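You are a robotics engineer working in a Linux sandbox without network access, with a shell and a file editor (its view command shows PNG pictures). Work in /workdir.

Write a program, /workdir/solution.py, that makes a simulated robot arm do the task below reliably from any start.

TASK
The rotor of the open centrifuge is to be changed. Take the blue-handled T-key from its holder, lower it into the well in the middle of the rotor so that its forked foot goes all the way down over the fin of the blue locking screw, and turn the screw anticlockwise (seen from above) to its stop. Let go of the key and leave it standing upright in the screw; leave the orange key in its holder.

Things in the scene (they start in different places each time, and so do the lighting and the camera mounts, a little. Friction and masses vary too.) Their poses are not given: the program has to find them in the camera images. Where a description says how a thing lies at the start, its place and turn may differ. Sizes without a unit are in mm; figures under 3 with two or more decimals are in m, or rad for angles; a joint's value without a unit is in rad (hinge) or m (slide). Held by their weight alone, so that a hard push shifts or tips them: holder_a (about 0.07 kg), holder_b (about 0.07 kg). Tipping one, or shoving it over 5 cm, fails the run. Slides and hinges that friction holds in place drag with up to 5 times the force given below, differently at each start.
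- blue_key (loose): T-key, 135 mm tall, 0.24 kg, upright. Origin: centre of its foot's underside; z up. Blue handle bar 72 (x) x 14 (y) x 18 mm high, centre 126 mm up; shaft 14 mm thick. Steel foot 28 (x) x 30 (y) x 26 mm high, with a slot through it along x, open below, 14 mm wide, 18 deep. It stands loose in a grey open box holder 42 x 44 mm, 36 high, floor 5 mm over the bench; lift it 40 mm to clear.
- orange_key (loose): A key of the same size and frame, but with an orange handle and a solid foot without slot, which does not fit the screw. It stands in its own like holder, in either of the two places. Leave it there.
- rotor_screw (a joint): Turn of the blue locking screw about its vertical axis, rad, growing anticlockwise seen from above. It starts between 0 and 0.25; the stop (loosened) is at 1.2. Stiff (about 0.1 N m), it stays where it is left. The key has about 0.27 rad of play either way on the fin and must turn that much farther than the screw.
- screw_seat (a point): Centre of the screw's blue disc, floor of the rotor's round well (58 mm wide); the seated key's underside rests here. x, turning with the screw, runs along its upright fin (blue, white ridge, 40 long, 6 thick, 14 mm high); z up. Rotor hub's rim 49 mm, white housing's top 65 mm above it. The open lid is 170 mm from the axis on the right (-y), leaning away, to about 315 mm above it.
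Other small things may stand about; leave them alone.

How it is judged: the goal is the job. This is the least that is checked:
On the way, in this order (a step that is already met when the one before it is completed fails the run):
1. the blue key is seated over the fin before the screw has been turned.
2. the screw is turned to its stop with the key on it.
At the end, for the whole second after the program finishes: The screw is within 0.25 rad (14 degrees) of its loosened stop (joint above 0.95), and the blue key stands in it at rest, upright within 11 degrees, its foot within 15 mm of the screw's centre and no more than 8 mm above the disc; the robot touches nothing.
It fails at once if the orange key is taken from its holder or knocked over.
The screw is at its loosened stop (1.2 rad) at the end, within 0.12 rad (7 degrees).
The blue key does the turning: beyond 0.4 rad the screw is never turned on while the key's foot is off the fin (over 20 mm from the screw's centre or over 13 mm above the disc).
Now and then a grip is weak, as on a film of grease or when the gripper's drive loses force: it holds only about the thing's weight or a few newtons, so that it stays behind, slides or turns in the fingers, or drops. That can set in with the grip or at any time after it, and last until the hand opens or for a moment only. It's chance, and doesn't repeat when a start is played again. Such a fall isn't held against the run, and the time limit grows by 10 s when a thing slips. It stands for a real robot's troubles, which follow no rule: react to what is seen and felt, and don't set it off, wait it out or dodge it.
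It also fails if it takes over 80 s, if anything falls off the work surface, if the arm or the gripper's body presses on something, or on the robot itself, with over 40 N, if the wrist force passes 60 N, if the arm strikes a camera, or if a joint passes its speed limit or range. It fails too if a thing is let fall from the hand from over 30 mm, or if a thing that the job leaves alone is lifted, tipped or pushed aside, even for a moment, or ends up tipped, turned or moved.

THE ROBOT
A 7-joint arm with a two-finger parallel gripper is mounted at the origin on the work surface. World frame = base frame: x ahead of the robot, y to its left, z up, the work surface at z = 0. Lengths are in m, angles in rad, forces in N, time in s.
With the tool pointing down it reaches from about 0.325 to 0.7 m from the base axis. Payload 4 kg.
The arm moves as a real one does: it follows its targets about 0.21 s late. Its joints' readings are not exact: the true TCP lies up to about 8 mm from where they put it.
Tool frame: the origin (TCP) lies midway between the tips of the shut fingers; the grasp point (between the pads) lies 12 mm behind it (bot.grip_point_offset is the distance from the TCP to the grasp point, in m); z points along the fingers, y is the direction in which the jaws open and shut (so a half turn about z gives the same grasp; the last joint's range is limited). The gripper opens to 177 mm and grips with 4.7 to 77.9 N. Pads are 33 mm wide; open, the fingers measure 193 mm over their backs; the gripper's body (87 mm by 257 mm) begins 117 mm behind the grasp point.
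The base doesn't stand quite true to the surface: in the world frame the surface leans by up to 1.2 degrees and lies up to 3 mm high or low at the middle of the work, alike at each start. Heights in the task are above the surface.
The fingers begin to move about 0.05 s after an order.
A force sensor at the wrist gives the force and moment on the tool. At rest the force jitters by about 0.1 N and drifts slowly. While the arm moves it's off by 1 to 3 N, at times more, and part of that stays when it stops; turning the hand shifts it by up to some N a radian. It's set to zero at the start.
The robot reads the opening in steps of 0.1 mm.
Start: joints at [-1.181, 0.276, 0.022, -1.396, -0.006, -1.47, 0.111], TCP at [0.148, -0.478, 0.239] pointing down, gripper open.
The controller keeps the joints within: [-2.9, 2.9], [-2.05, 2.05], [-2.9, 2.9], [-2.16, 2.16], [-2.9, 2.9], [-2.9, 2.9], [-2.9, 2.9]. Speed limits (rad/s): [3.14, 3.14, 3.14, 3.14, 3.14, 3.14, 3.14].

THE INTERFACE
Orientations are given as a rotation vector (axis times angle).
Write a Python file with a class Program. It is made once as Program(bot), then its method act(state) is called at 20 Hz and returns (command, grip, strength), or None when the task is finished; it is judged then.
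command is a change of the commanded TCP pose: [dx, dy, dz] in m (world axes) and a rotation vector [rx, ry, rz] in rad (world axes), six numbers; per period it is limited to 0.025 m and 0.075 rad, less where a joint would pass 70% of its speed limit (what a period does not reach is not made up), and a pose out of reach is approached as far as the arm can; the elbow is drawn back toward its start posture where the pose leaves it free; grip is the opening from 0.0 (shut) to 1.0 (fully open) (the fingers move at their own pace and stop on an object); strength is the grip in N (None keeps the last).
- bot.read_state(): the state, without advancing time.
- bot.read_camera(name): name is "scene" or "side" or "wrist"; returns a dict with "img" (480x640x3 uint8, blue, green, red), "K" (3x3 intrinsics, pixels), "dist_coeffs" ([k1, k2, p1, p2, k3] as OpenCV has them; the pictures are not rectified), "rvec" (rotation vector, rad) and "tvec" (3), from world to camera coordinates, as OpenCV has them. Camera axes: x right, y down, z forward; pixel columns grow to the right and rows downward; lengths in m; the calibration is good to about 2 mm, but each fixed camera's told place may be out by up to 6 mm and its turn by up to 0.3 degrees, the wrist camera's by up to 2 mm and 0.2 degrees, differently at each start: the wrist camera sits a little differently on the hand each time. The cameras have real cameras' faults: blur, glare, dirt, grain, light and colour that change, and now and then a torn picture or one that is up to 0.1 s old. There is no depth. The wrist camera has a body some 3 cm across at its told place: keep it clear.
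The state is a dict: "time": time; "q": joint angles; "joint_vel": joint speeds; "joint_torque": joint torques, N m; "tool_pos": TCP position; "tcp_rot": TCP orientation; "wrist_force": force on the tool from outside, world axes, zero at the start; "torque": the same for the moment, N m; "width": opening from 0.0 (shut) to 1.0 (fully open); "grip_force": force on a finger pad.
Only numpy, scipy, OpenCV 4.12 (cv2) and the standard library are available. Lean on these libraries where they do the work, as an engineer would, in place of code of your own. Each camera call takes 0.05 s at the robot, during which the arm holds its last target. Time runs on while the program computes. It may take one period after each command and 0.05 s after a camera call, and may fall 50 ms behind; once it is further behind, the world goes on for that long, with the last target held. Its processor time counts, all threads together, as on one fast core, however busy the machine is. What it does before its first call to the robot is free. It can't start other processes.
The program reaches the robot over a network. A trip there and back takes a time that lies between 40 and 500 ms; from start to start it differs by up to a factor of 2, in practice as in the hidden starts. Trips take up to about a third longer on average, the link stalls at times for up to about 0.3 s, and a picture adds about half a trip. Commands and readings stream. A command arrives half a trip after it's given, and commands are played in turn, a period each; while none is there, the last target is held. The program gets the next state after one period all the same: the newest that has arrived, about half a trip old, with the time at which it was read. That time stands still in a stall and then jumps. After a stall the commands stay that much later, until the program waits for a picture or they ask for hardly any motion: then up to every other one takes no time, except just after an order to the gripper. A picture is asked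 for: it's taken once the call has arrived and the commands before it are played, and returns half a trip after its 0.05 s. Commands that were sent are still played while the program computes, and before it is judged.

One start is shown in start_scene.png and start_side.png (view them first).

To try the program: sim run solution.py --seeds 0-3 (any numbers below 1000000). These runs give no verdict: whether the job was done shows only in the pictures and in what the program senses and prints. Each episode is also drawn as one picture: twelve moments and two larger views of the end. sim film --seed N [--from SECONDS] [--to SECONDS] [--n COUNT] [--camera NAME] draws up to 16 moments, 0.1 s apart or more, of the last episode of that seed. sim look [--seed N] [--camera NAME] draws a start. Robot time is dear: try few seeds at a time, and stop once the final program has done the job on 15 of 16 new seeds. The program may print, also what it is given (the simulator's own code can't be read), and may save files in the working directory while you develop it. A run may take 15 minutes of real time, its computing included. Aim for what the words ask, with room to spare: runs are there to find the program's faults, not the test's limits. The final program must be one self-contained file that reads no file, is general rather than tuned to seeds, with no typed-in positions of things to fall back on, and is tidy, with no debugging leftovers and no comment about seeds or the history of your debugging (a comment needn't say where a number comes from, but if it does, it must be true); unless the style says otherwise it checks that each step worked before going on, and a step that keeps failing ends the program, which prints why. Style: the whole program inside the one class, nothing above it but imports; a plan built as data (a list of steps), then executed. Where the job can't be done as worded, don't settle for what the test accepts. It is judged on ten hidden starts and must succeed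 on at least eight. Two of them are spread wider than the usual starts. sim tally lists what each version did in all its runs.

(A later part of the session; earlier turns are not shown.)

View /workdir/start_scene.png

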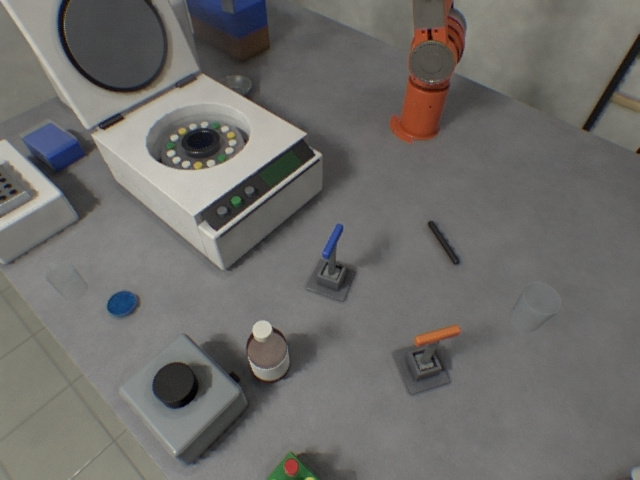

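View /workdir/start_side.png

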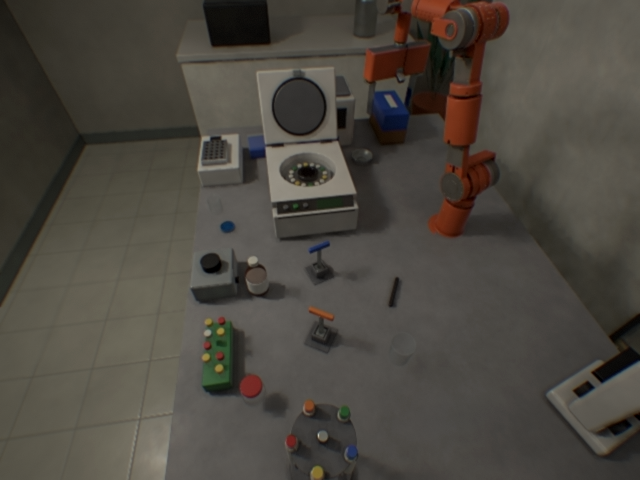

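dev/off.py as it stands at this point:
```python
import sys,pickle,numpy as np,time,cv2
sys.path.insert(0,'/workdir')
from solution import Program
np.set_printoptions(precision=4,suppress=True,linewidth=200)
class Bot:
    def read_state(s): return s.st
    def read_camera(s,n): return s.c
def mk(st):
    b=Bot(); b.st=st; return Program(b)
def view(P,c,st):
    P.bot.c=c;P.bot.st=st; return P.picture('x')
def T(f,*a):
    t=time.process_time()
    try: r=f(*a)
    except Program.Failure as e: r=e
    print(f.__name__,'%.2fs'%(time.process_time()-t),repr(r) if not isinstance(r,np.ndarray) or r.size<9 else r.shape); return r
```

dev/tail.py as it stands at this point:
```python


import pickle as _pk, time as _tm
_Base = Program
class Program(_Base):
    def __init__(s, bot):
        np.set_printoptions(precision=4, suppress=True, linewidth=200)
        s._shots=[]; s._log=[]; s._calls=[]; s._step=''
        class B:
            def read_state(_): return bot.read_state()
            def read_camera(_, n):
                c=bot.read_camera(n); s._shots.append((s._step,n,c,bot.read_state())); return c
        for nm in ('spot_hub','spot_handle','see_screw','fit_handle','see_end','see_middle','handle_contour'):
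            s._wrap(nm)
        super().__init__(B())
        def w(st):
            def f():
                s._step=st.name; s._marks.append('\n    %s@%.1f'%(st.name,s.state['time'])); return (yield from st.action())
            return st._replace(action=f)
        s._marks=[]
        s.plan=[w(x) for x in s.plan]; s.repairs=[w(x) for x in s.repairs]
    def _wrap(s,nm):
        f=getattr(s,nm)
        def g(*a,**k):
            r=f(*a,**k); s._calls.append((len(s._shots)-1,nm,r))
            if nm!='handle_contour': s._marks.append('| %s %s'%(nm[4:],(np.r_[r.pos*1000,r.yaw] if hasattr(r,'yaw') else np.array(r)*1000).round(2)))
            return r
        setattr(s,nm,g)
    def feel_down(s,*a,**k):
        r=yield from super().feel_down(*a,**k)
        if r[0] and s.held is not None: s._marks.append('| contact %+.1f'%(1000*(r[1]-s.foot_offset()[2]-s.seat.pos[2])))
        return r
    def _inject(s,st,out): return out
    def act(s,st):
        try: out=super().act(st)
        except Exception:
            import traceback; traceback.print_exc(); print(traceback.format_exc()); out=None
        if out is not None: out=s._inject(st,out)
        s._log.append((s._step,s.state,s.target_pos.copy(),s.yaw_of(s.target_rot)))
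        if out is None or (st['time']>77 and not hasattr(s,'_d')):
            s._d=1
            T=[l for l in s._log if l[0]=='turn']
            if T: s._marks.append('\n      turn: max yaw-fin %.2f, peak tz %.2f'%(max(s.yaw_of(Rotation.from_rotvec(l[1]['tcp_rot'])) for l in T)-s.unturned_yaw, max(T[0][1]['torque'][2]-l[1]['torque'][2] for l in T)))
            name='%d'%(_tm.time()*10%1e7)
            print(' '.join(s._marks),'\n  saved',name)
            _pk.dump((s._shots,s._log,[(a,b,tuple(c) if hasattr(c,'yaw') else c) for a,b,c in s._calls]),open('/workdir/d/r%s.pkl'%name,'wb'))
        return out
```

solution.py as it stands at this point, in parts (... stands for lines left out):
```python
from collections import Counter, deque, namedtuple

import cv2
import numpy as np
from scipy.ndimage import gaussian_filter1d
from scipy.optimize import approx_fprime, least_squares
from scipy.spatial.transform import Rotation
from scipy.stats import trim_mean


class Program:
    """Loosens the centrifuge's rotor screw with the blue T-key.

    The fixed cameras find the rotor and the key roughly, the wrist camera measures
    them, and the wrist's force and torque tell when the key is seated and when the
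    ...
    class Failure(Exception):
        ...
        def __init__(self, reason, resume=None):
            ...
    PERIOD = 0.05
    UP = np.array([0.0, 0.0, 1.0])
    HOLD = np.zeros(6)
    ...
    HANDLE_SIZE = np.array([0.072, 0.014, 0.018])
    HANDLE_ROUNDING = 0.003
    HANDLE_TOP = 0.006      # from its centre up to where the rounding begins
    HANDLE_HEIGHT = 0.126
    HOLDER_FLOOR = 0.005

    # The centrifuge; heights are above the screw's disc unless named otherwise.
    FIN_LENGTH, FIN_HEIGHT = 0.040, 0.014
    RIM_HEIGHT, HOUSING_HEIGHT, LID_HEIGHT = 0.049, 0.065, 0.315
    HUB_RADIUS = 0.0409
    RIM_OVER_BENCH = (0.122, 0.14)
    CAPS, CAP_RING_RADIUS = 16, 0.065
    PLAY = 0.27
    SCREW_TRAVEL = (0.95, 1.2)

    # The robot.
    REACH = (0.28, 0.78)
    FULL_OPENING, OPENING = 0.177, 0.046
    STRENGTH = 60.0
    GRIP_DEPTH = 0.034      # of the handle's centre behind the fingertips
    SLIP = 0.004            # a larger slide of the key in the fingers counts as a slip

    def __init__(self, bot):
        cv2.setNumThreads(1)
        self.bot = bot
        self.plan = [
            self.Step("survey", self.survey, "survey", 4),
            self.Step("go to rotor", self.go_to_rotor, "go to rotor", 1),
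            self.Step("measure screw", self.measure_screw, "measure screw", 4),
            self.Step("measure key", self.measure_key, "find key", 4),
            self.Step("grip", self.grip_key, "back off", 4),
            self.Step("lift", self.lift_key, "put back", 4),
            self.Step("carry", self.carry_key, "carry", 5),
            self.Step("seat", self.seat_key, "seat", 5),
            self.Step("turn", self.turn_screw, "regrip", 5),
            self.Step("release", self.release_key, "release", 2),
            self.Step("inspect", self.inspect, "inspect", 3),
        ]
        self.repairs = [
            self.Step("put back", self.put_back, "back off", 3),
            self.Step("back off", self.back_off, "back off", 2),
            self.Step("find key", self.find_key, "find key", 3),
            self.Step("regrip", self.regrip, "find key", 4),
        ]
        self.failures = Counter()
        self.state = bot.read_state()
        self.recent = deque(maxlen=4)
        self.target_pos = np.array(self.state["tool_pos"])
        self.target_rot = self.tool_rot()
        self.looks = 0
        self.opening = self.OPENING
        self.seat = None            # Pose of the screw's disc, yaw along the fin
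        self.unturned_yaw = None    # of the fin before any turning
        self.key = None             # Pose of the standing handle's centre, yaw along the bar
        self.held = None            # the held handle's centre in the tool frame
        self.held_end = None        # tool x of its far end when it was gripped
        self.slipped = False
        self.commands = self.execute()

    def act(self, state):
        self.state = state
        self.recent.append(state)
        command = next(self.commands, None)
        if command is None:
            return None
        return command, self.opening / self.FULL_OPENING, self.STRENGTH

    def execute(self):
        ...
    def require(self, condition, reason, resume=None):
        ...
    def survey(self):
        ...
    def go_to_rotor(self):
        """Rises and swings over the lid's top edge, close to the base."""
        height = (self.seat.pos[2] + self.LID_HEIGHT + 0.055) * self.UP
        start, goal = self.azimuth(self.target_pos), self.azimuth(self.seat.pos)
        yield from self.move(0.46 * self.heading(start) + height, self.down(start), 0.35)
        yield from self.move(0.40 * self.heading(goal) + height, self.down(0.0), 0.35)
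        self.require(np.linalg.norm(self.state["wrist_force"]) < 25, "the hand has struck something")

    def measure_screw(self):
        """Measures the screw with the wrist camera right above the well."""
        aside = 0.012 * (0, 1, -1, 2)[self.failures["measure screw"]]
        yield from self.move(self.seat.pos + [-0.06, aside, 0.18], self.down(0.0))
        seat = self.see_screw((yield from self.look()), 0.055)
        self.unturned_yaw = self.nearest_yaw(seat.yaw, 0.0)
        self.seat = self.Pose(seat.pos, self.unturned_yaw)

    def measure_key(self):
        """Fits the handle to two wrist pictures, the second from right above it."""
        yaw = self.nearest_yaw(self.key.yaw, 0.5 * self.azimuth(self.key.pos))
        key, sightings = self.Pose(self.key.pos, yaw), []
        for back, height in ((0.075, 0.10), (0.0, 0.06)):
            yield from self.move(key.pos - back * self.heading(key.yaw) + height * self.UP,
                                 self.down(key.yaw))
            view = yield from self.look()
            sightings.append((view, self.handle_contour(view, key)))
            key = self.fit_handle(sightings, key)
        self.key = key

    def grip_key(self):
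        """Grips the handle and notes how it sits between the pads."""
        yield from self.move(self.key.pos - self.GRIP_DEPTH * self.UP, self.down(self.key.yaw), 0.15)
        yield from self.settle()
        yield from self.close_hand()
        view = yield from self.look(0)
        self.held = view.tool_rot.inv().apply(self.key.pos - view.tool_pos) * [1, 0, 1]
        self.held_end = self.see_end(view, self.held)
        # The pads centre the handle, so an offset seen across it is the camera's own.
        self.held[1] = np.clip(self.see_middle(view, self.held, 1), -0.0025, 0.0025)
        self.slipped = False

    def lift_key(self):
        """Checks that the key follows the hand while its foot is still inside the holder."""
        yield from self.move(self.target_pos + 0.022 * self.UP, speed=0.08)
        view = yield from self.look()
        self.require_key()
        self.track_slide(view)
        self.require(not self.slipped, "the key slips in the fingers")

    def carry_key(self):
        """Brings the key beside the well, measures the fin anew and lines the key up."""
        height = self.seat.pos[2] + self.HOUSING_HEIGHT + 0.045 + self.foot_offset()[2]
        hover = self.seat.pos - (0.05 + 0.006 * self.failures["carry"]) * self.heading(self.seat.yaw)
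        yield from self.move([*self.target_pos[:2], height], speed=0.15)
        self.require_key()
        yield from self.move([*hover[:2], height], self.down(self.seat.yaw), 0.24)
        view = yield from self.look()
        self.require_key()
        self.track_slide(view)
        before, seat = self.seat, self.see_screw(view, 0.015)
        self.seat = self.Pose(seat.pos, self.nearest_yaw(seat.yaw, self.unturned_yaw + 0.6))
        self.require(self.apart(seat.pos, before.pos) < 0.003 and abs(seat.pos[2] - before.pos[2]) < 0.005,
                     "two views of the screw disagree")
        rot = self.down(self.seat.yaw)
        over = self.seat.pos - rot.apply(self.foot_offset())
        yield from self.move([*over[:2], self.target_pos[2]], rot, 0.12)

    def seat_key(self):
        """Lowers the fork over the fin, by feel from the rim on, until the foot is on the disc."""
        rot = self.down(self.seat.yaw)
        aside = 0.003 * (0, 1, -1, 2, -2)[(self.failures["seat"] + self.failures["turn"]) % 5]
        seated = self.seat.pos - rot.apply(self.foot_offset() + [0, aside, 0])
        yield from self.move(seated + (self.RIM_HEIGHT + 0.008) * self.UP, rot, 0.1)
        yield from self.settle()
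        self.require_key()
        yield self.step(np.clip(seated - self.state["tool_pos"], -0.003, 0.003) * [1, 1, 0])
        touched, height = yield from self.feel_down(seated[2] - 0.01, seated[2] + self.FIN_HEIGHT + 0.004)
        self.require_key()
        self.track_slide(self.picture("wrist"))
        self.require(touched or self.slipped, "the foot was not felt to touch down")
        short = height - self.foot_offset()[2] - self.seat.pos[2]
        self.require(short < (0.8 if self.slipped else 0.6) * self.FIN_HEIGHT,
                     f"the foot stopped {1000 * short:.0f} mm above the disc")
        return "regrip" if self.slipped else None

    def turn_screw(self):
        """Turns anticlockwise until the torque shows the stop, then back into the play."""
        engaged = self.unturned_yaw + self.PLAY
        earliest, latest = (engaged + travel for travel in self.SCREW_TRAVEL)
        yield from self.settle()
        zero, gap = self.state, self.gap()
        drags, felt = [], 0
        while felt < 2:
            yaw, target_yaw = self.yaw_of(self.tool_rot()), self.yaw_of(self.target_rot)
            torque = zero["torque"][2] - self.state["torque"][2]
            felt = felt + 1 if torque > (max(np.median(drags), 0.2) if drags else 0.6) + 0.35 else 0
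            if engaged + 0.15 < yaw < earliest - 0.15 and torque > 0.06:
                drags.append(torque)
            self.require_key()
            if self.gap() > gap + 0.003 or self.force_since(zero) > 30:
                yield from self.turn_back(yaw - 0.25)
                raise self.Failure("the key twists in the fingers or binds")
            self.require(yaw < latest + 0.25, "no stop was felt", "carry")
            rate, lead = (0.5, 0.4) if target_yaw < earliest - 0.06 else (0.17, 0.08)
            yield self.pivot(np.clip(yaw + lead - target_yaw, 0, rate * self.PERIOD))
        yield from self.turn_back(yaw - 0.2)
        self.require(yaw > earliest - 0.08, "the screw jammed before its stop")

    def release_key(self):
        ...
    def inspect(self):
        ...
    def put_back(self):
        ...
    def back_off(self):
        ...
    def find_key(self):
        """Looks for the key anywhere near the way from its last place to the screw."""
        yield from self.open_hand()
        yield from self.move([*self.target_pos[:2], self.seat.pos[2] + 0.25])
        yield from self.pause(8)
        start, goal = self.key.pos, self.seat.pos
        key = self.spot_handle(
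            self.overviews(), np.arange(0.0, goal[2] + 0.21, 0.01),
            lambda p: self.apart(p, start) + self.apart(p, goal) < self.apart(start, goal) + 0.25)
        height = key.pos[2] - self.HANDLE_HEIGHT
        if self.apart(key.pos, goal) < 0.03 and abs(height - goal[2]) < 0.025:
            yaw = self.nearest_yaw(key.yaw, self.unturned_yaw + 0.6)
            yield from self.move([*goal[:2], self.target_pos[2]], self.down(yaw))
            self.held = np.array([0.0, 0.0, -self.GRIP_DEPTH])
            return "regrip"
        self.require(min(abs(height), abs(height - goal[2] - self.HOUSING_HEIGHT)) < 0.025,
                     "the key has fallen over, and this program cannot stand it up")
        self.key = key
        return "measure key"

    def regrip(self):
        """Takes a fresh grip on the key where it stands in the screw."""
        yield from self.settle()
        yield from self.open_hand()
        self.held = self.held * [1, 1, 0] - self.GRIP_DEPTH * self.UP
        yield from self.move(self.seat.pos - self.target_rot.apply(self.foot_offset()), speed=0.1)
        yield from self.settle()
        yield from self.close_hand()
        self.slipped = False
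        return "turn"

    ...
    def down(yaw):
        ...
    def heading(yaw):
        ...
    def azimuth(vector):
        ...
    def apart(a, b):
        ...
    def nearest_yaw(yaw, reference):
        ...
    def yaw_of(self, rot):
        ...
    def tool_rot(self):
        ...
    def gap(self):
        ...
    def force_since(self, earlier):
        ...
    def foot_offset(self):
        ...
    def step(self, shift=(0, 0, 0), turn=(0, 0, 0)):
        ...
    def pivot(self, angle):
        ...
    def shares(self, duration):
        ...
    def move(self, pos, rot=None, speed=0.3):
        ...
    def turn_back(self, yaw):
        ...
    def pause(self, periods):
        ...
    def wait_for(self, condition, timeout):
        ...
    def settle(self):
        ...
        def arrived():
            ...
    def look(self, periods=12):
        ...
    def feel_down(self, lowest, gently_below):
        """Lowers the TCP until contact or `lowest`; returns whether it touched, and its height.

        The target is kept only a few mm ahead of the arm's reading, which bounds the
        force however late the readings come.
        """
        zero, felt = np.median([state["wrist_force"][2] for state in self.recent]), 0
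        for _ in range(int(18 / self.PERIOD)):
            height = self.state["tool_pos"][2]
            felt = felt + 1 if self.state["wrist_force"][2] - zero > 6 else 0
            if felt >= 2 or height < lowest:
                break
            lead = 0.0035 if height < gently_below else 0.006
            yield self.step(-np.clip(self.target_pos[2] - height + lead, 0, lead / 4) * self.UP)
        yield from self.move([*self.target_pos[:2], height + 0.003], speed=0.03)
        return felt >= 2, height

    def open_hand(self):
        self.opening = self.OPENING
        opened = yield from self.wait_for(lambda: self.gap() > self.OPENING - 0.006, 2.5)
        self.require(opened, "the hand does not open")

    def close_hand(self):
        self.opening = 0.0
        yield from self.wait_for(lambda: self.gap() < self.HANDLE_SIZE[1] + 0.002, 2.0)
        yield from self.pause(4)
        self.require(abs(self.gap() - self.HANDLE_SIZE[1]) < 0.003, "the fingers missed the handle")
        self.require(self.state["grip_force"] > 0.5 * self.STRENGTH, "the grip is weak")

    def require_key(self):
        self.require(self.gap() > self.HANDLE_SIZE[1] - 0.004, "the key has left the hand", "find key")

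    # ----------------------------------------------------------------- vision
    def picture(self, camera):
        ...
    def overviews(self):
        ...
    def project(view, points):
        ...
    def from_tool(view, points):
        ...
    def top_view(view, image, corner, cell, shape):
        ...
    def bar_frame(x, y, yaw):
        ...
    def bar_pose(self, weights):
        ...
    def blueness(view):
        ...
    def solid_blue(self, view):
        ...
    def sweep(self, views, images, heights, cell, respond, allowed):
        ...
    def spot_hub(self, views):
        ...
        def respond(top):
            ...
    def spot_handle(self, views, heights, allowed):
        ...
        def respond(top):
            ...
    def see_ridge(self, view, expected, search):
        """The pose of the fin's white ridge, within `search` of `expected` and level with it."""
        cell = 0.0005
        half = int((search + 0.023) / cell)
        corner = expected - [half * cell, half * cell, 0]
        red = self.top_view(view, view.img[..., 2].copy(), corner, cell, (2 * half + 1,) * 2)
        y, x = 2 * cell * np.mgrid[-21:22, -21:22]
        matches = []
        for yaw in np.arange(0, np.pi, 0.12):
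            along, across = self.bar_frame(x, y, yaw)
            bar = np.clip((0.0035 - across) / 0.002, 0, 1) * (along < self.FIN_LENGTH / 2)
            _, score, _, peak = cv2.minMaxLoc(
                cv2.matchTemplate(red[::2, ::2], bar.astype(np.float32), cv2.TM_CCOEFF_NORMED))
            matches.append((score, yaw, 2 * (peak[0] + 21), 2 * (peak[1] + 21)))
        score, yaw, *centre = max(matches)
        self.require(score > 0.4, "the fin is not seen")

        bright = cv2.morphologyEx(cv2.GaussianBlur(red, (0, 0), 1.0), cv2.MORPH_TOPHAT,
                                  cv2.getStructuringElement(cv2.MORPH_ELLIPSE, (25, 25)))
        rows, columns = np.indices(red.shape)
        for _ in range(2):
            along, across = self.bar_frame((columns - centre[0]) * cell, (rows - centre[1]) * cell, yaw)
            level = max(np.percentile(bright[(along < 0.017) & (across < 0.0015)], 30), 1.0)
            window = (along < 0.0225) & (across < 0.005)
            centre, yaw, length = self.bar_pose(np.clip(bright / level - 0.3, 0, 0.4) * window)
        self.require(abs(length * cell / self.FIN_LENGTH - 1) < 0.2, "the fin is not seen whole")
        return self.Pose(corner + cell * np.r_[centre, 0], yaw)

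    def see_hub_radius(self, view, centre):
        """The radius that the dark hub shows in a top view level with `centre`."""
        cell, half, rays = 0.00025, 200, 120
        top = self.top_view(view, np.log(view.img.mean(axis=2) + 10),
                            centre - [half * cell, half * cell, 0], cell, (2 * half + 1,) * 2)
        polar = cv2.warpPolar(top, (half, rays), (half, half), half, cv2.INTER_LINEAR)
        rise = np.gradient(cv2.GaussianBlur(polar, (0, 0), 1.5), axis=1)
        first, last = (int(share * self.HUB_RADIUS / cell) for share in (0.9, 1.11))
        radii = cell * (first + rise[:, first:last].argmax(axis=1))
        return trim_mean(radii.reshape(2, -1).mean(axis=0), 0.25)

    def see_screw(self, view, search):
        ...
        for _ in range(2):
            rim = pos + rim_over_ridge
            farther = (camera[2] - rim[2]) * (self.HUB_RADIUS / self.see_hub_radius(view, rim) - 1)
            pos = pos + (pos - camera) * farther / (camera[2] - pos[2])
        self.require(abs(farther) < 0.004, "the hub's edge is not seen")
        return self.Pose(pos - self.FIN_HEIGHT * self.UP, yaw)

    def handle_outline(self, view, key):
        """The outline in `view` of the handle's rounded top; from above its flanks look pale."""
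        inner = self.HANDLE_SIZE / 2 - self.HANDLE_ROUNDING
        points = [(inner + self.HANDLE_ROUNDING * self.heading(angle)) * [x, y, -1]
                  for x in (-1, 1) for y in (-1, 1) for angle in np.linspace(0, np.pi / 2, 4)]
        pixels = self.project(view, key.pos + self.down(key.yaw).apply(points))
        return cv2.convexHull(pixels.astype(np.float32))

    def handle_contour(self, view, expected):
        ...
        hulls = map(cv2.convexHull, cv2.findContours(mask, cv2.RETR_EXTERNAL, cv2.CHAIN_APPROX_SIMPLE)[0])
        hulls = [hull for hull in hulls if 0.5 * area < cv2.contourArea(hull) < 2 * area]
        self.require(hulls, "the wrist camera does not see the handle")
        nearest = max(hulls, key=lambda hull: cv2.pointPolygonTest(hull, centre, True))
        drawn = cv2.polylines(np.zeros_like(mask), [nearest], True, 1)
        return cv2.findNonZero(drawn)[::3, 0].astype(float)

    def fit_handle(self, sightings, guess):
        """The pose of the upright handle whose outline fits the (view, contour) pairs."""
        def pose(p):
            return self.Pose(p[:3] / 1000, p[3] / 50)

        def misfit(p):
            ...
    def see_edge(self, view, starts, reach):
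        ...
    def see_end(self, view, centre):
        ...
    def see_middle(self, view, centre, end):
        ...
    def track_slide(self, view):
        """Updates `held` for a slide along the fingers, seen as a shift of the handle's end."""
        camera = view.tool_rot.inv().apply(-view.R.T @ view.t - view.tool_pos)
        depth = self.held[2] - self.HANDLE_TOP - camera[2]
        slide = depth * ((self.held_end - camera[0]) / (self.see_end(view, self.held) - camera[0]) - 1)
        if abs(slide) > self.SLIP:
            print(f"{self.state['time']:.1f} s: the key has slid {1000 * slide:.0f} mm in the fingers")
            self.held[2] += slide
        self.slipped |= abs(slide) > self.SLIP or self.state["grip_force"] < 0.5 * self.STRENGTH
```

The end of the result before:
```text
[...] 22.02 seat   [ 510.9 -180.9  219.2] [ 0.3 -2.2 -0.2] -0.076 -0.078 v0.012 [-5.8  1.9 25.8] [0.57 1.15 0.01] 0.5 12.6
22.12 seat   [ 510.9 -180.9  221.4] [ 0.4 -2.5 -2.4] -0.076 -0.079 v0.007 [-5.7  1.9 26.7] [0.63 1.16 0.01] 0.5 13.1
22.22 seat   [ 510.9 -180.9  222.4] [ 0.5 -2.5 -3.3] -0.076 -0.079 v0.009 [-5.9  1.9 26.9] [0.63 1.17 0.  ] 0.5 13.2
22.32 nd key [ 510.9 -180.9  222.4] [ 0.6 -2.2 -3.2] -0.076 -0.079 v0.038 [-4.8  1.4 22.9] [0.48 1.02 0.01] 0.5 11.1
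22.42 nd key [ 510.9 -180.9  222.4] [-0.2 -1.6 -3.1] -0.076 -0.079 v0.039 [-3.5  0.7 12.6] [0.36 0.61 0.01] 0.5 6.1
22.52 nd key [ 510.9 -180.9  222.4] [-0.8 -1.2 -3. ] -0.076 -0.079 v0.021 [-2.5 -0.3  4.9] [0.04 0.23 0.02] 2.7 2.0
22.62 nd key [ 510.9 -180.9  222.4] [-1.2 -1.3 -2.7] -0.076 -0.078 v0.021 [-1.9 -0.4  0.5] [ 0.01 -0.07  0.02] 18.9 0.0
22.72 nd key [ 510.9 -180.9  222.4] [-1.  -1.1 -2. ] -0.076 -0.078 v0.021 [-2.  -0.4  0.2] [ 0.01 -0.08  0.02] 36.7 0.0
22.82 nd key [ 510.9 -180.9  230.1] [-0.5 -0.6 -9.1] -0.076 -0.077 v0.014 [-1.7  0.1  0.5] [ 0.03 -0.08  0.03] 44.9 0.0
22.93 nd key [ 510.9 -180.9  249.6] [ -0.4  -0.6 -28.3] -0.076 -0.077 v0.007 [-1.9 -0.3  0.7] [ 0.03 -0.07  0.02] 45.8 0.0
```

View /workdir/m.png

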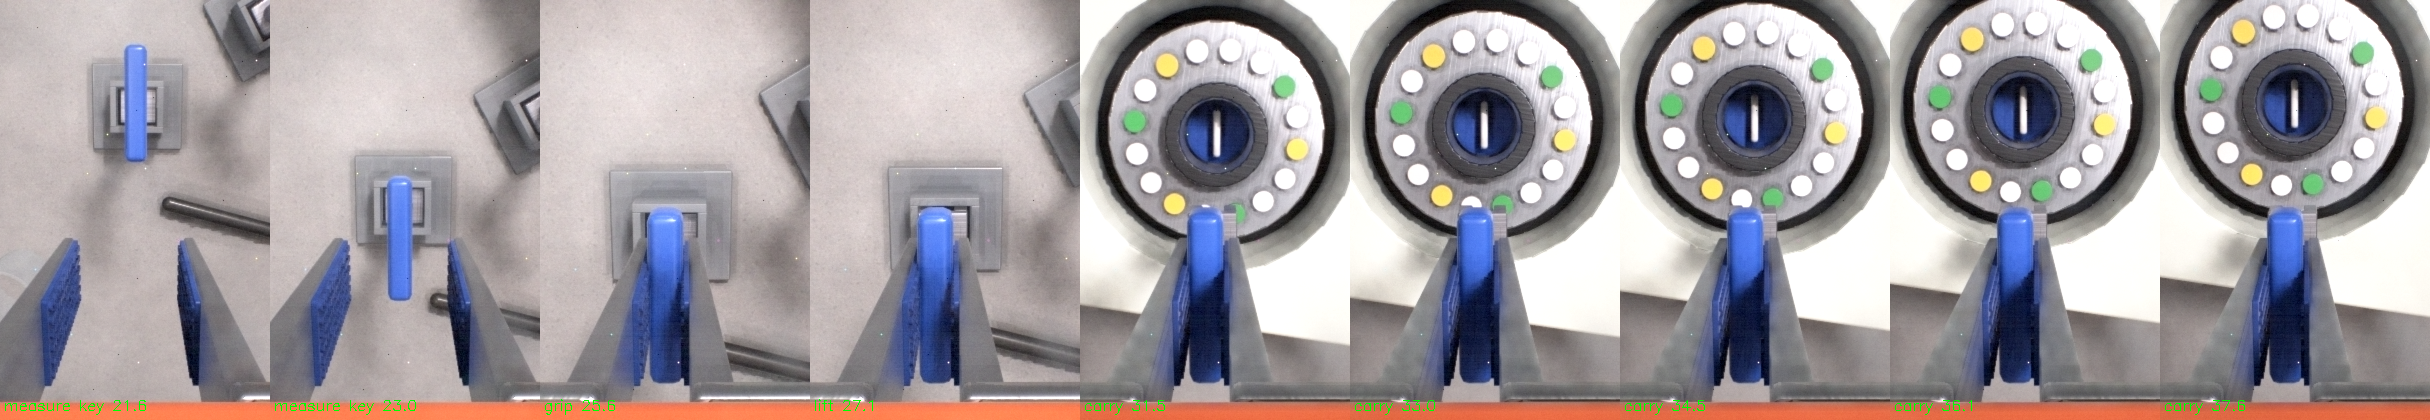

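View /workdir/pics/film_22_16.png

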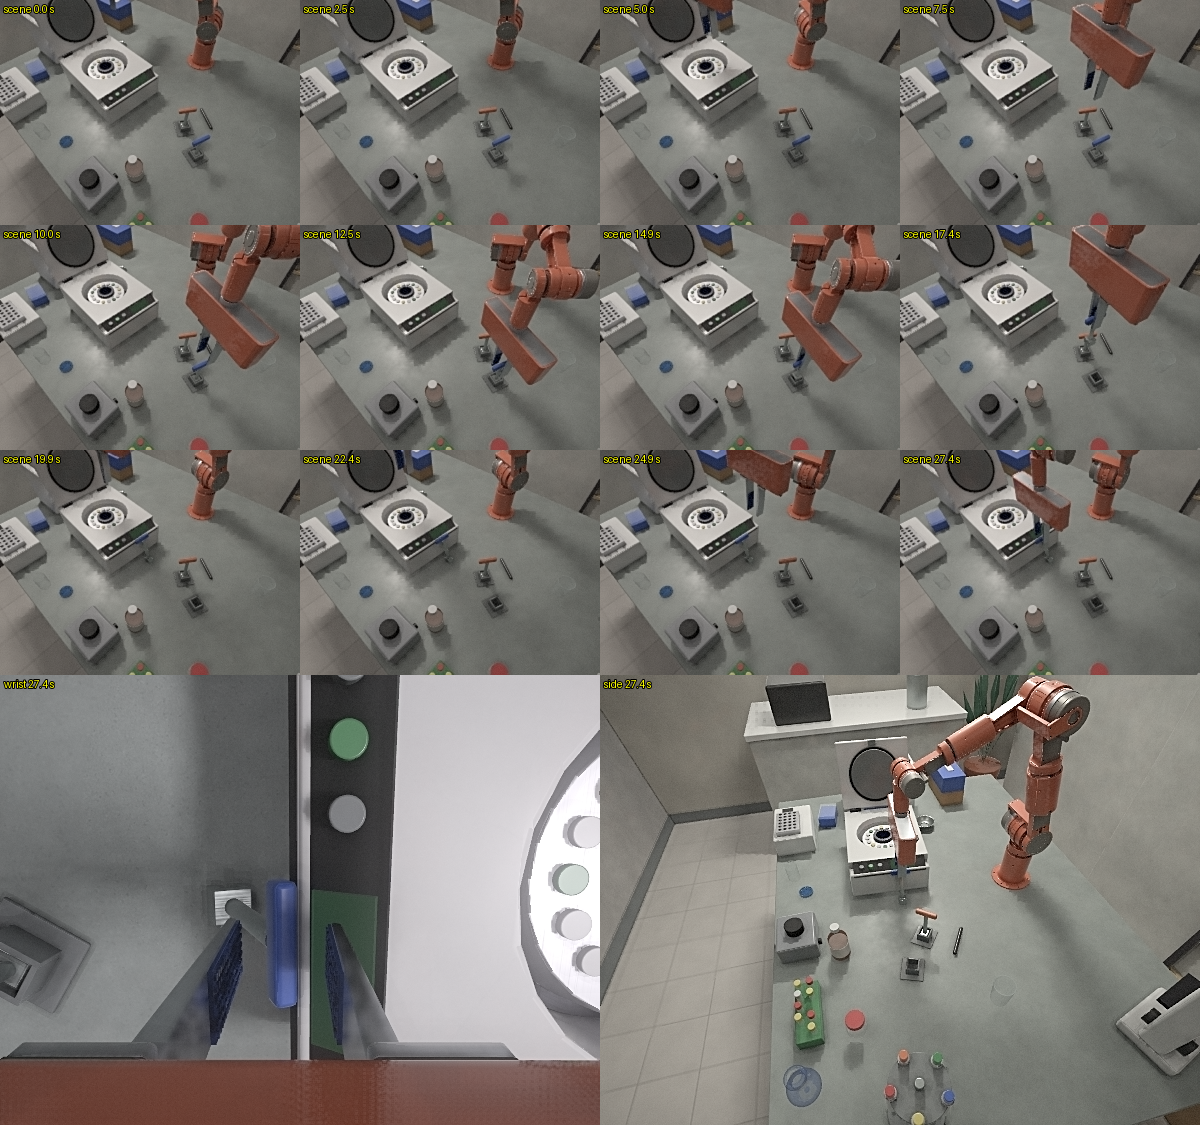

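```bash
cd /workdir; cat > dev/t10.py <<'E'
from off import *
O=[]
for n in ('2203120','2203702','2201119'):
    S,L,C=pickle.load(open(f'd/r{n}.pkl','rb')); P=mk(S[0][3]); p=[r for i,nm,r in C if nm=='see_screw'][0][0]
    W=[s for s in S if s[0] in('measure screw','carry') and s[1]=='wrist']
    for s in (W[0],W[-1]):
        v=view(P,*s[2:]); im=P.top_view(v,v.img,np.r_[p[:2]-.075,.131],.0004,(375,375)).astype(np.uint8); cv2.circle(im,(187,187),102,(0,0,255)); O.append(im)
    Z=[l[1]['tool_pos'][2] for l in L if l[0] in('seat','regrip')]; print(n,p,min(Z) if Z else '')
cv2.imwrite('m.png',np.vstack([np.hstack(O[::2]),np.hstack(O[1::2])]))
E
python3 dev/t10.py
```

View /workdir/m.png

```text
2203120 [ 0.6117 -0.0516  0.0963] 
2203702 [ 0.5106 -0.1803  0.0888] 0.18513438592893466
2201119 [ 0.4422 -0.0158  0.0837] 0.17686696328020635
```

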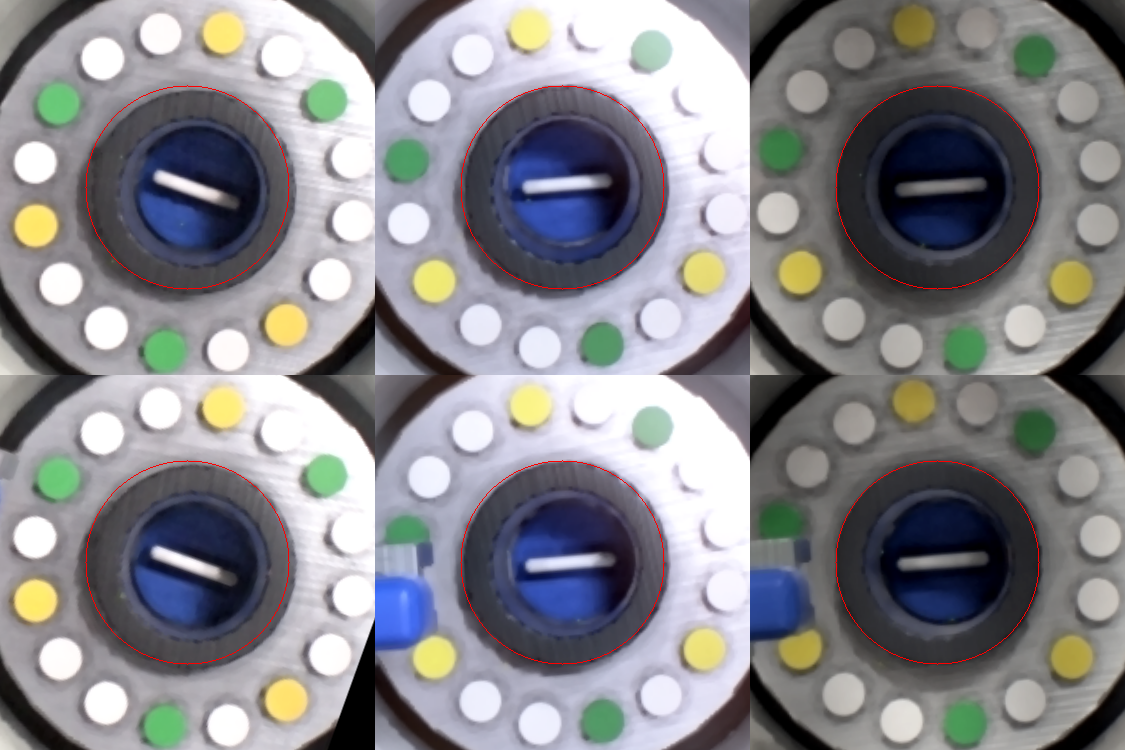

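```bash
cd /workdir; python3 - <<'E'
s=open('solution.py').read()
def rep(a,b,n=1):
    global s
    assert s.count(a)==n,(a,s.count(a)); s=s.replace(a,b)
def between(a,b,new):
    global s
    i=s.index(a); j=s.index(b,i); s=s[:i]+new+s[j:]
between("    def see_hub_radius","    def handle_outline",'''    def see_cap_ring(self, view, expected):
        """Centre and radius of the circle through the green and yellow caps, level with `expected`."""
        cell, half = 0.0005, 170
        corner = expected - [half * cell, half * cell, 0]
        top = self.top_view(view, view.img, corner, cell, (2 * half + 1,) * 2)
        tint = cv2.GaussianBlur(np.log((top[..., 1] + 15) / (top[..., 0] + 15)), (0, 0), 1.5)
        tint = cv2.morphologyEx(np.maximum(tint - np.median(tint), 0), cv2.MORPH_TOPHAT, np.ones((45, 45), np.uint8))
        peaks = cv2.dilate(tint, np.ones((31, 31), np.uint8))
        mask = ((tint > 0.5 * peaks) & (peaks > 0.1)).astype(np.uint8)
        caps = []
        for blob in cv2.findContours(mask, cv2.RETR_EXTERNAL, cv2.CHAIN_APPROX_NONE)[0]:
            centre, radius = cv2.minEnclosingCircle(blob)
            if (0.006 < radius * cell < 0.0105 and cv2.contourArea(blob) > 0.8 * np.pi * radius ** 2
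                    and abs(np.hypot(*np.subtract(centre, half)) * cell - self.CAP_RING_RADIUS) < 0.014):
                caps.append(self.bar_pose(cv2.drawContours(np.zeros_like(mask), [blob], 0, 1, -1))[0])
        self.require(len(caps) >= 4, "too few of the rotor's caps are seen")
        fit = least_squares(lambda p: np.linalg.norm(caps - p[:2], axis=1) - p[2],
                            [half, half, self.CAP_RING_RADIUS / cell], loss="soft_l1")
        self.require(np.median(abs(fit.fun)) * cell < 0.001, "the rotor's caps are not seen in a ring")
        return corner + cell * np.r_[fit.x[:2], 0], cell * fit.x[2]

''')
rep("red = self.top_view(view, view.img[..., 2].copy(), corner","red = self.top_view(view, np.log(view.img[..., 2] + 25), corner")
rep("30), 1.0)","30), 0.05)")
rep('''        self.require(abs(length * cell / self.FIN_LENGTH - 1) < 0.2, "the fin is not seen whole")''','''        self.require(length * cell > 0.55 * self.FIN_LENGTH, "too little of the fin is seen")''')
open('solution.py','w').write(s)
E
cat > dev/t11.py <<'E'
from off import *
import glob
def one(P,v,p,ridge):
    bp=P.bar_pose; Ls=[]
    def w(x):
        r=bp(x); Ls.append(r[2]); return r
    P.bar_pose=w
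    try:
        q=P.see_ridge(v,np.r_[p[:2],ridge],.055); l=Ls[-1]*.5; Ls.clear()
        c,r=P.see_cap_ring(v,np.r_[q.pos[:2],ridge+.021]); d=P.down(q.yaw).inv().apply(c-q.pos)*1000
        o='R%.2f n%d L%.0f y%.2f d(%.1f %.1f)'%(r*1000,len(Ls),l,P.nearest_yaw(q.yaw,0),d[0],d[1])
    except P.Failure as e: o=str(e)[:28]
    P.bar_pose=bp; return o
S=[s for s in pickle.load(open('d/p1.pkl','rb'))[0] if s[1]=='wrist']; P=mk(S[0][3])
for s in S[:6]: print(s[3]['tool_pos'][2].round(2),one(P,view(P,*s[2:]),[.515,-.088],.0985))
for f in sorted(glob.glob('d/r*.pkl')):
    S,L,C=pickle.load(open(f,'rb')); P=mk(S[0][3])
    Z=[l[1]['tool_pos'][2] for l in L if l[0]=='seat']; g=[s for s in S if s[0]=='grip']
    ridge=.095; tag='?'
    if Z and g and f[3:10] not in('2203702','2201119','2200229'):
        k=[r for i,nm,r in C if nm=='fit_handle'][-1]; ridge=min(Z)-(.126-(k[0][2]-g[-1][3]['tool_pos'][2]))+.014; tag=' '
    p=[r for i,nm,r in C if nm in('see_ridge','see_screw')][0][0]
    print(f[3:10],tag,*[one(P,view(P,*s[2:]),p,ridge).ljust(33) for s in S if s[0] in('measure screw','carry')][:4],sep='|')
E
python3 dev/t11.py
```

```text
0.46 R66.70 n4 L37 y-0.05 d(-1.3 -0.6)
0.3 R66.36 n6 L39 y-0.03 d(-0.4 -0.4)
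0.19 R66.70 n5 L39 y-0.03 d(-0.3 -0.3)
0.19 R66.56 n6 L39 y-0.04 d(0.0 -0.3)
0.19 R66.35 n4 L38 y-0.04 d(0.1 -1.0)
0.19 R66.66 n5 L39 y-0.03 d(-0.5 -0.3)
2189759| |R67.07 n4 L38 y0.07 d(-1.3 -0.3) |R67.17 n6 L39 y0.07 d(0.2 -0.2)  |R67.05 n5 L38 y0.07 d(0.2 -0.3)  
2189817| |R66.82 n4 L37 y-0.05 d(-0.5 -0.3)|R66.81 n6 L37 y-0.06 d(0.9 -0.2) |R66.77 n5 L37 y-0.06 d(0.3 -0.0) 
2189904| |R66.62 n4 L38 y0.31 d(-0.3 -0.2) |R66.72 n6 L38 y0.30 d(0.5 0.2)   |R66.66 n5 L38 y0.30 d(-0.4 -0.2) 
2194563| |R67.20 n5 L38 y-0.09 d(1.4 -0.2) |R67.17 n4 L38 y-0.10 d(-0.5 -0.2)|R67.11 n5 L37 y-0.09 d(0.9 -0.2) 
2194580| |R67.60 n5 L37 y0.19 d(1.9 0.3)   |R67.55 n4 L39 y0.19 d(-0.7 -0.1) |R67.49 n5 L38 y0.19 d(1.1 -0.0)  
2194582| |R67.09 n6 L39 y-0.05 d(0.7 -0.1) |R67.08 n4 L40 y-0.05 d(-0.3 -0.0)|R66.98 n5 L39 y-0.06 d(0.6 -0.1) 
2194621| |R67.29 n5 L39 y-0.06 d(-0.2 -0.6)|R67.34 n4 L40 y-0.07 d(-0.8 -0.2)|R67.36 n5 L38 y-0.07 d(-0.5 -0.4)
2195299| |R67.22 n5 L37 y0.32 d(0.8 0.0)   |R67.19 n4 L37 y0.31 d(-0.6 -0.2) |R67.15 n5 L37 y0.32 d(0.0 -0.1)  
2195302| |R67.04 n6 L39 y0.35 d(1.0 0.5)   |R67.10 n4 L39 y0.35 d(0.3 -0.0)  |R66.95 n5 L38 y0.36 d(1.0 0.1)   
2197592| |R66.85 n6 L40 y-0.04 d(0.3 -0.3) |R66.71 n4 L39 y-0.04 d(0.4 -0.3) 
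2197884|?|R66.67 n6 L38 y-0.21 d(0.9 0.0)  
2198419|?|R67.19 n6 L39 y-0.10 d(-0.1 -0.3)
2200229|?|R66.61 n6 L39 y-0.23 d(1.0 0.4)  |R66.60 n5 L38 y-0.22 d(1.2 0.2)  
2201119|?|R67.69 n6 L38 y-0.07 d(0.1 0.0)  |R67.66 n4 L38 y-0.07 d(0.2 0.1)  
2201862| |R67.01 n6 L39 y-0.10 d(-0.2 -0.1)|R66.94 n5 L38 y-0.10 d(-0.0 -0.2)
2203120|?|R67.16 n6 L36 y0.35 d(-1.2 0.4)  |R67.13 n6 L36 y0.35 d(-1.3 0.3)  |R67.12 n6 L37 y0.35 d(-0.7 0.6)  |R66.95 n5 L37 y0.35 d(-0.2 0.3)  
2203702|?|R67.04 n6 L37 y-0.07 d(0.8 0.6)  |R67.06 n5 L37 y-0.07 d(0.4 0.2)
```

```bash
cd /workdir; python3 - <<'E'
s=open('solution.py').read()
def rep(a,b,n=1):
    global s
    assert s.count(a)==n,(a,s.count(a)); s=s.replace(a,b)
def between(a,b,new):
    global s
    i=s.index(a); j=s.index(b,i); s=s[:i]+new+s[j:]
rep("from scipy.stats import trim_mean\n","")
rep("HUB_RADIUS = 0.0409","HUB_RADIUS = 0.041")
rep("CAPS, CAP_RING_RADIUS = 16, 0.065","CAPS, CAP_RING_RADIUS, CAP_HEIGHT = 16, 0.067, 0.035")
rep("    STRENGTH = 60.0\n","    STRENGTH, FULL_STRENGTH = 50.0, 77.0\n")
between("    def measure_screw","    def measure_key",'''    def measure_screw(self):
        """Finds the fin with the wrist camera, then measures the screw lined up with it."""
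        aside = 0.012 * (0, 1, -1, 2)[self.failures["measure screw"]]
        yield from self.move(self.seat.pos + [-0.05, aside, 0.18], self.down(0.0))
        ridge = self.see_ridge((yield from self.look()), self.seat.pos + self.FIN_HEIGHT * self.UP, 0.055)
        yaw = self.nearest_yaw(ridge.yaw, 0.0)
        yield from self.move(ridge.pos + self.down(yaw).apply([-0.055, aside, -0.16]), self.down(yaw))
        seat = self.see_screw((yield from self.look()), ridge.pos)
        fin_yaw = self.nearest_yaw(seat.yaw, yaw)
        self.require(self.apart(seat.pos, ridge.pos) < 0.006 and abs(fin_yaw - yaw) < 0.1,
                     "the two views of the screw disagree")
        self.seat = self.Pose(seat.pos, fin_yaw)

''')
rep('''        yield from self.move(self.key.pos - self.GRIP_DEPTH * self.UP, self.down(self.key.yaw), 0.15)
        yield from self.settle()
''','''        goal, rot = self.key.pos - self.GRIP_DEPTH * self.UP, self.down(self.key.yaw)
        if self.failures["carry"]:      # a dropped key may stand against something
            yield from self.move(self.key.pos + 0.02 * self.UP, rot, 0.15)
            yield from self.settle()
            _, height = yield from self.feel_down(goal[2] + 0.003, goal[2])
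            self.require(height < self.key.pos[2] - 0.004, "the fingers cannot get round the handle")
        else:
            yield from self.move(goal, rot, 0.15)
        yield from self.settle()
''')
rep('''0.0025)
        self.slipped = False
''','''0.0025)
''')
between("    def carry_key","    def seat_key",'''    def carry_key(self):
        """Brings the key above the well, high enough to clear the housing should it slide."""
        rot = self.down(self.seat.yaw)
        over = self.seat.pos + (self.HOUSING_HEIGHT + 0.045) * self.UP - rot.apply(self.foot_offset())
        yield from self.move([*self.target_pos[:2], over[2]], speed=0.15)
        self.require_key()
        yield from self.move(over, rot, 0.24)
        view = yield from self.look()
        self.require_key()
        self.track_slide(view)

''')
rep("self.unturned_yaw + self.PLAY","self.seat.yaw + self.PLAY")
rep("self.unturned_yaw + 0.6","self.seat.yaw + 0.6")
rep("        self.unturned_yaw = None    # of the fin before any turning\n","")
rep("yaw along the fin\n","yaw along the unturned fin\n")
rep('"no stop was felt", "carry")','"no stop was felt", "seat")')
rep('"carry", 5)','"carry", 4)')
rep('''        yield from self.close_hand()
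        self.slipped = False
''','''        yield from self.close_hand()
''')
rep('''        self.slipped = False
        self.commands''','''        self.gripping = False
        self.slipped = False        # the present grip has faded or let the key slide
        self.commands''')
rep('''        command = next(self.commands, None)
        if command is None:
            return None
        return command, self.opening / self.FULL_OPENING, self.STRENGTH
''','''        if self.gripping and not self.slipped and state["grip_force"] < 0.5 * self.STRENGTH:
            print(f"{state['time']:.1f} s: the grip has faded to {state['grip_force']:.0f} N")
            self.slipped = True
        command = next(self.commands, None)
        if command is None:
            return None
        strength = self.FULL_STRENGTH if self.slipped else self.STRENGTH
        return command, self.opening / self.FULL_OPENING, strength
''')
rep('''        self.opening = self.OPENING
        opened''','''        self.opening, self.gripping, self.slipped = self.OPENING, False, False
        opened''')
rep('''"the grip is weak")
''','''"the grip is weak")
        self.gripping = True

    def has_lost_key(self):
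        return self.gap() < self.HANDLE_SIZE[1] - 0.004
''')
rep('''self.require(self.gap() > self.HANDLE_SIZE[1] - 0.004, "the key has left''','''self.require(not self.has_lost_key(), "the key has left''')
rep("if felt >= 2 or height < lowest:","if felt >= 2 or height < lowest or self.has_lost_key():")
rep('''        self.slipped |= abs(slide) > self.SLIP or self.state["grip_force"] < 0.5 * self.STRENGTH
''','''            self.slipped = True
''')
rep("len(caps) >= 4","len(caps) >= 3")
rep("    def handle_outline",'''    def see_screw(self, view, expected_ridge):
        """The pose of the screw's disc: the ring of caps gives its place, the ridge its yaw."""
        camera = -view.R.T @ view.t
        ridge = self.see_ridge(view, expected_ridge, 0.012)
        centre, radius = self.see_cap_ring(view, ridge.pos + (self.CAP_HEIGHT - self.FIN_HEIGHT) * self.UP)
        pos = camera + (centre - camera) * self.CAP_RING_RADIUS / radius - self.CAP_HEIGHT * self.UP
        along, across = self.bar_frame(*(pos - ridge.pos)[:2], ridge.yaw)
        self.require(along < 0.008 and across < 0.003 and abs(pos[2] + self.FIN_HEIGHT - ridge.pos[2]) < 0.03,
                     "the fin is not seen in the middle of the caps")
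        return self.Pose(pos, ridge.yaw)

    def handle_outline''')
open('solution.py','w').write(s)
s=open('dev/tail.py').read()
s=s.replace("s.unturned_yaw","s.seat.yaw")
open('dev/tail.py','w').write(s)
E
for p in moment:14 carry:16; do m=${p%:*}; (cat solution.py dev/tail.py dev/inj.py; echo "MODE='$m'") > dev/run_$m.py; echo "=== $m"; sim run dev/run_$m.py --seeds ${p#*:}; done
```

```text
=== moment
seed 14: ran (37.59 s, 0.18 s of it while the program computed)
  peaks (forces smoothed over 0.04 s; joint_speed as a share of its limit): {'wrist_N': 28.49, 'joint_speed': 0.45}
  printed:
    20.5 s: the grip has faded to 1 N
    25.2 s: the key has slid 31 mm in the fingers
    Done: the screw is at its stop and the key stands in it.
    
        survey@0.0 | _hub [616. -56. 128.] | _handle [419.92 325.37 137.     2.82] 
        go to rotor@0.7 
        measure screw@3.4 | screw [613.35 -49.6   81.72  -2.79] 
        measure key@7.1 | handle [412.43 327.31 121.93  -0.34] | handle [412.55 327.4  130.39  -0.34] 
        grip@11.4 | end -38.19 | middle 0.4 
        lift@14.0 | end -37.99 
        carry@15.5 | end -37.79 
        seat@19.8 | contact +26.6 | end -21.79 
        regrip@25.2 
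        turn@28.0 
        release@33.5 
        inspect@35.2 | end -39.42 | middle 1.72 
          turn: max yaw-fin 1.42, peak tz 1.43 
      saved 2206919
seed 14 drawn, picture: /workdir/pics/film_23_14.png
1 run
=== carry
seed 16: ran (62.4 s, 0.56 s of it while the program computed)
  peaks (forces smoothed over 0.04 s; joint_speed as a share of its limit): {'wrist_N': 17.27, 'joint_speed': 0.4}
  printed:
    19.6 s: the grip has faded to 17 N
    21.6 s, carry: the key has left the hand
    Done: the screw is at its stop and the key stands in it.
    
        survey@0.0 | _hub [ 488. -232.  128.] | _handle [513.07 325.15 137.     2.79] 
        go to rotor@0.8 
        measure screw@3.6 | screw [ 486.09 -234.     81.69   -3.07] 
        measure key@7.0 | handle [503.73 327.64 128.89  -0.36] | handle [504.02 327.93 132.57  -0.36] 
        grip@11.8 | end -36.91 | middle 0.2 
        lift@15.1 | end -36.71 
        carry@16.7 
        find key@21.6 | _handle [505.44  50.01 140.     3.07] 
        measure key@23.9 | handle [495.32  41.21 117.87  -0.07] | handle [495.55  41.52 125.76  -0.07] 
        grip@28.1 | end -36.46 | middle 0.1 
        lift@36.5 | end -36.06 
        carry@38.2 | end -36.86 
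        seat@42.0 | contact +1.0 | end -35.86 
        turn@52.1 
        release@58.1 
        inspect@59.9 | end -39.41 | middle 1.47 
          turn: max yaw-fin 1.48, peak tz 1.44 
      saved 2207940
seed 16 drawn, picture: /workdir/pics/film_24_16.png
1 run
```

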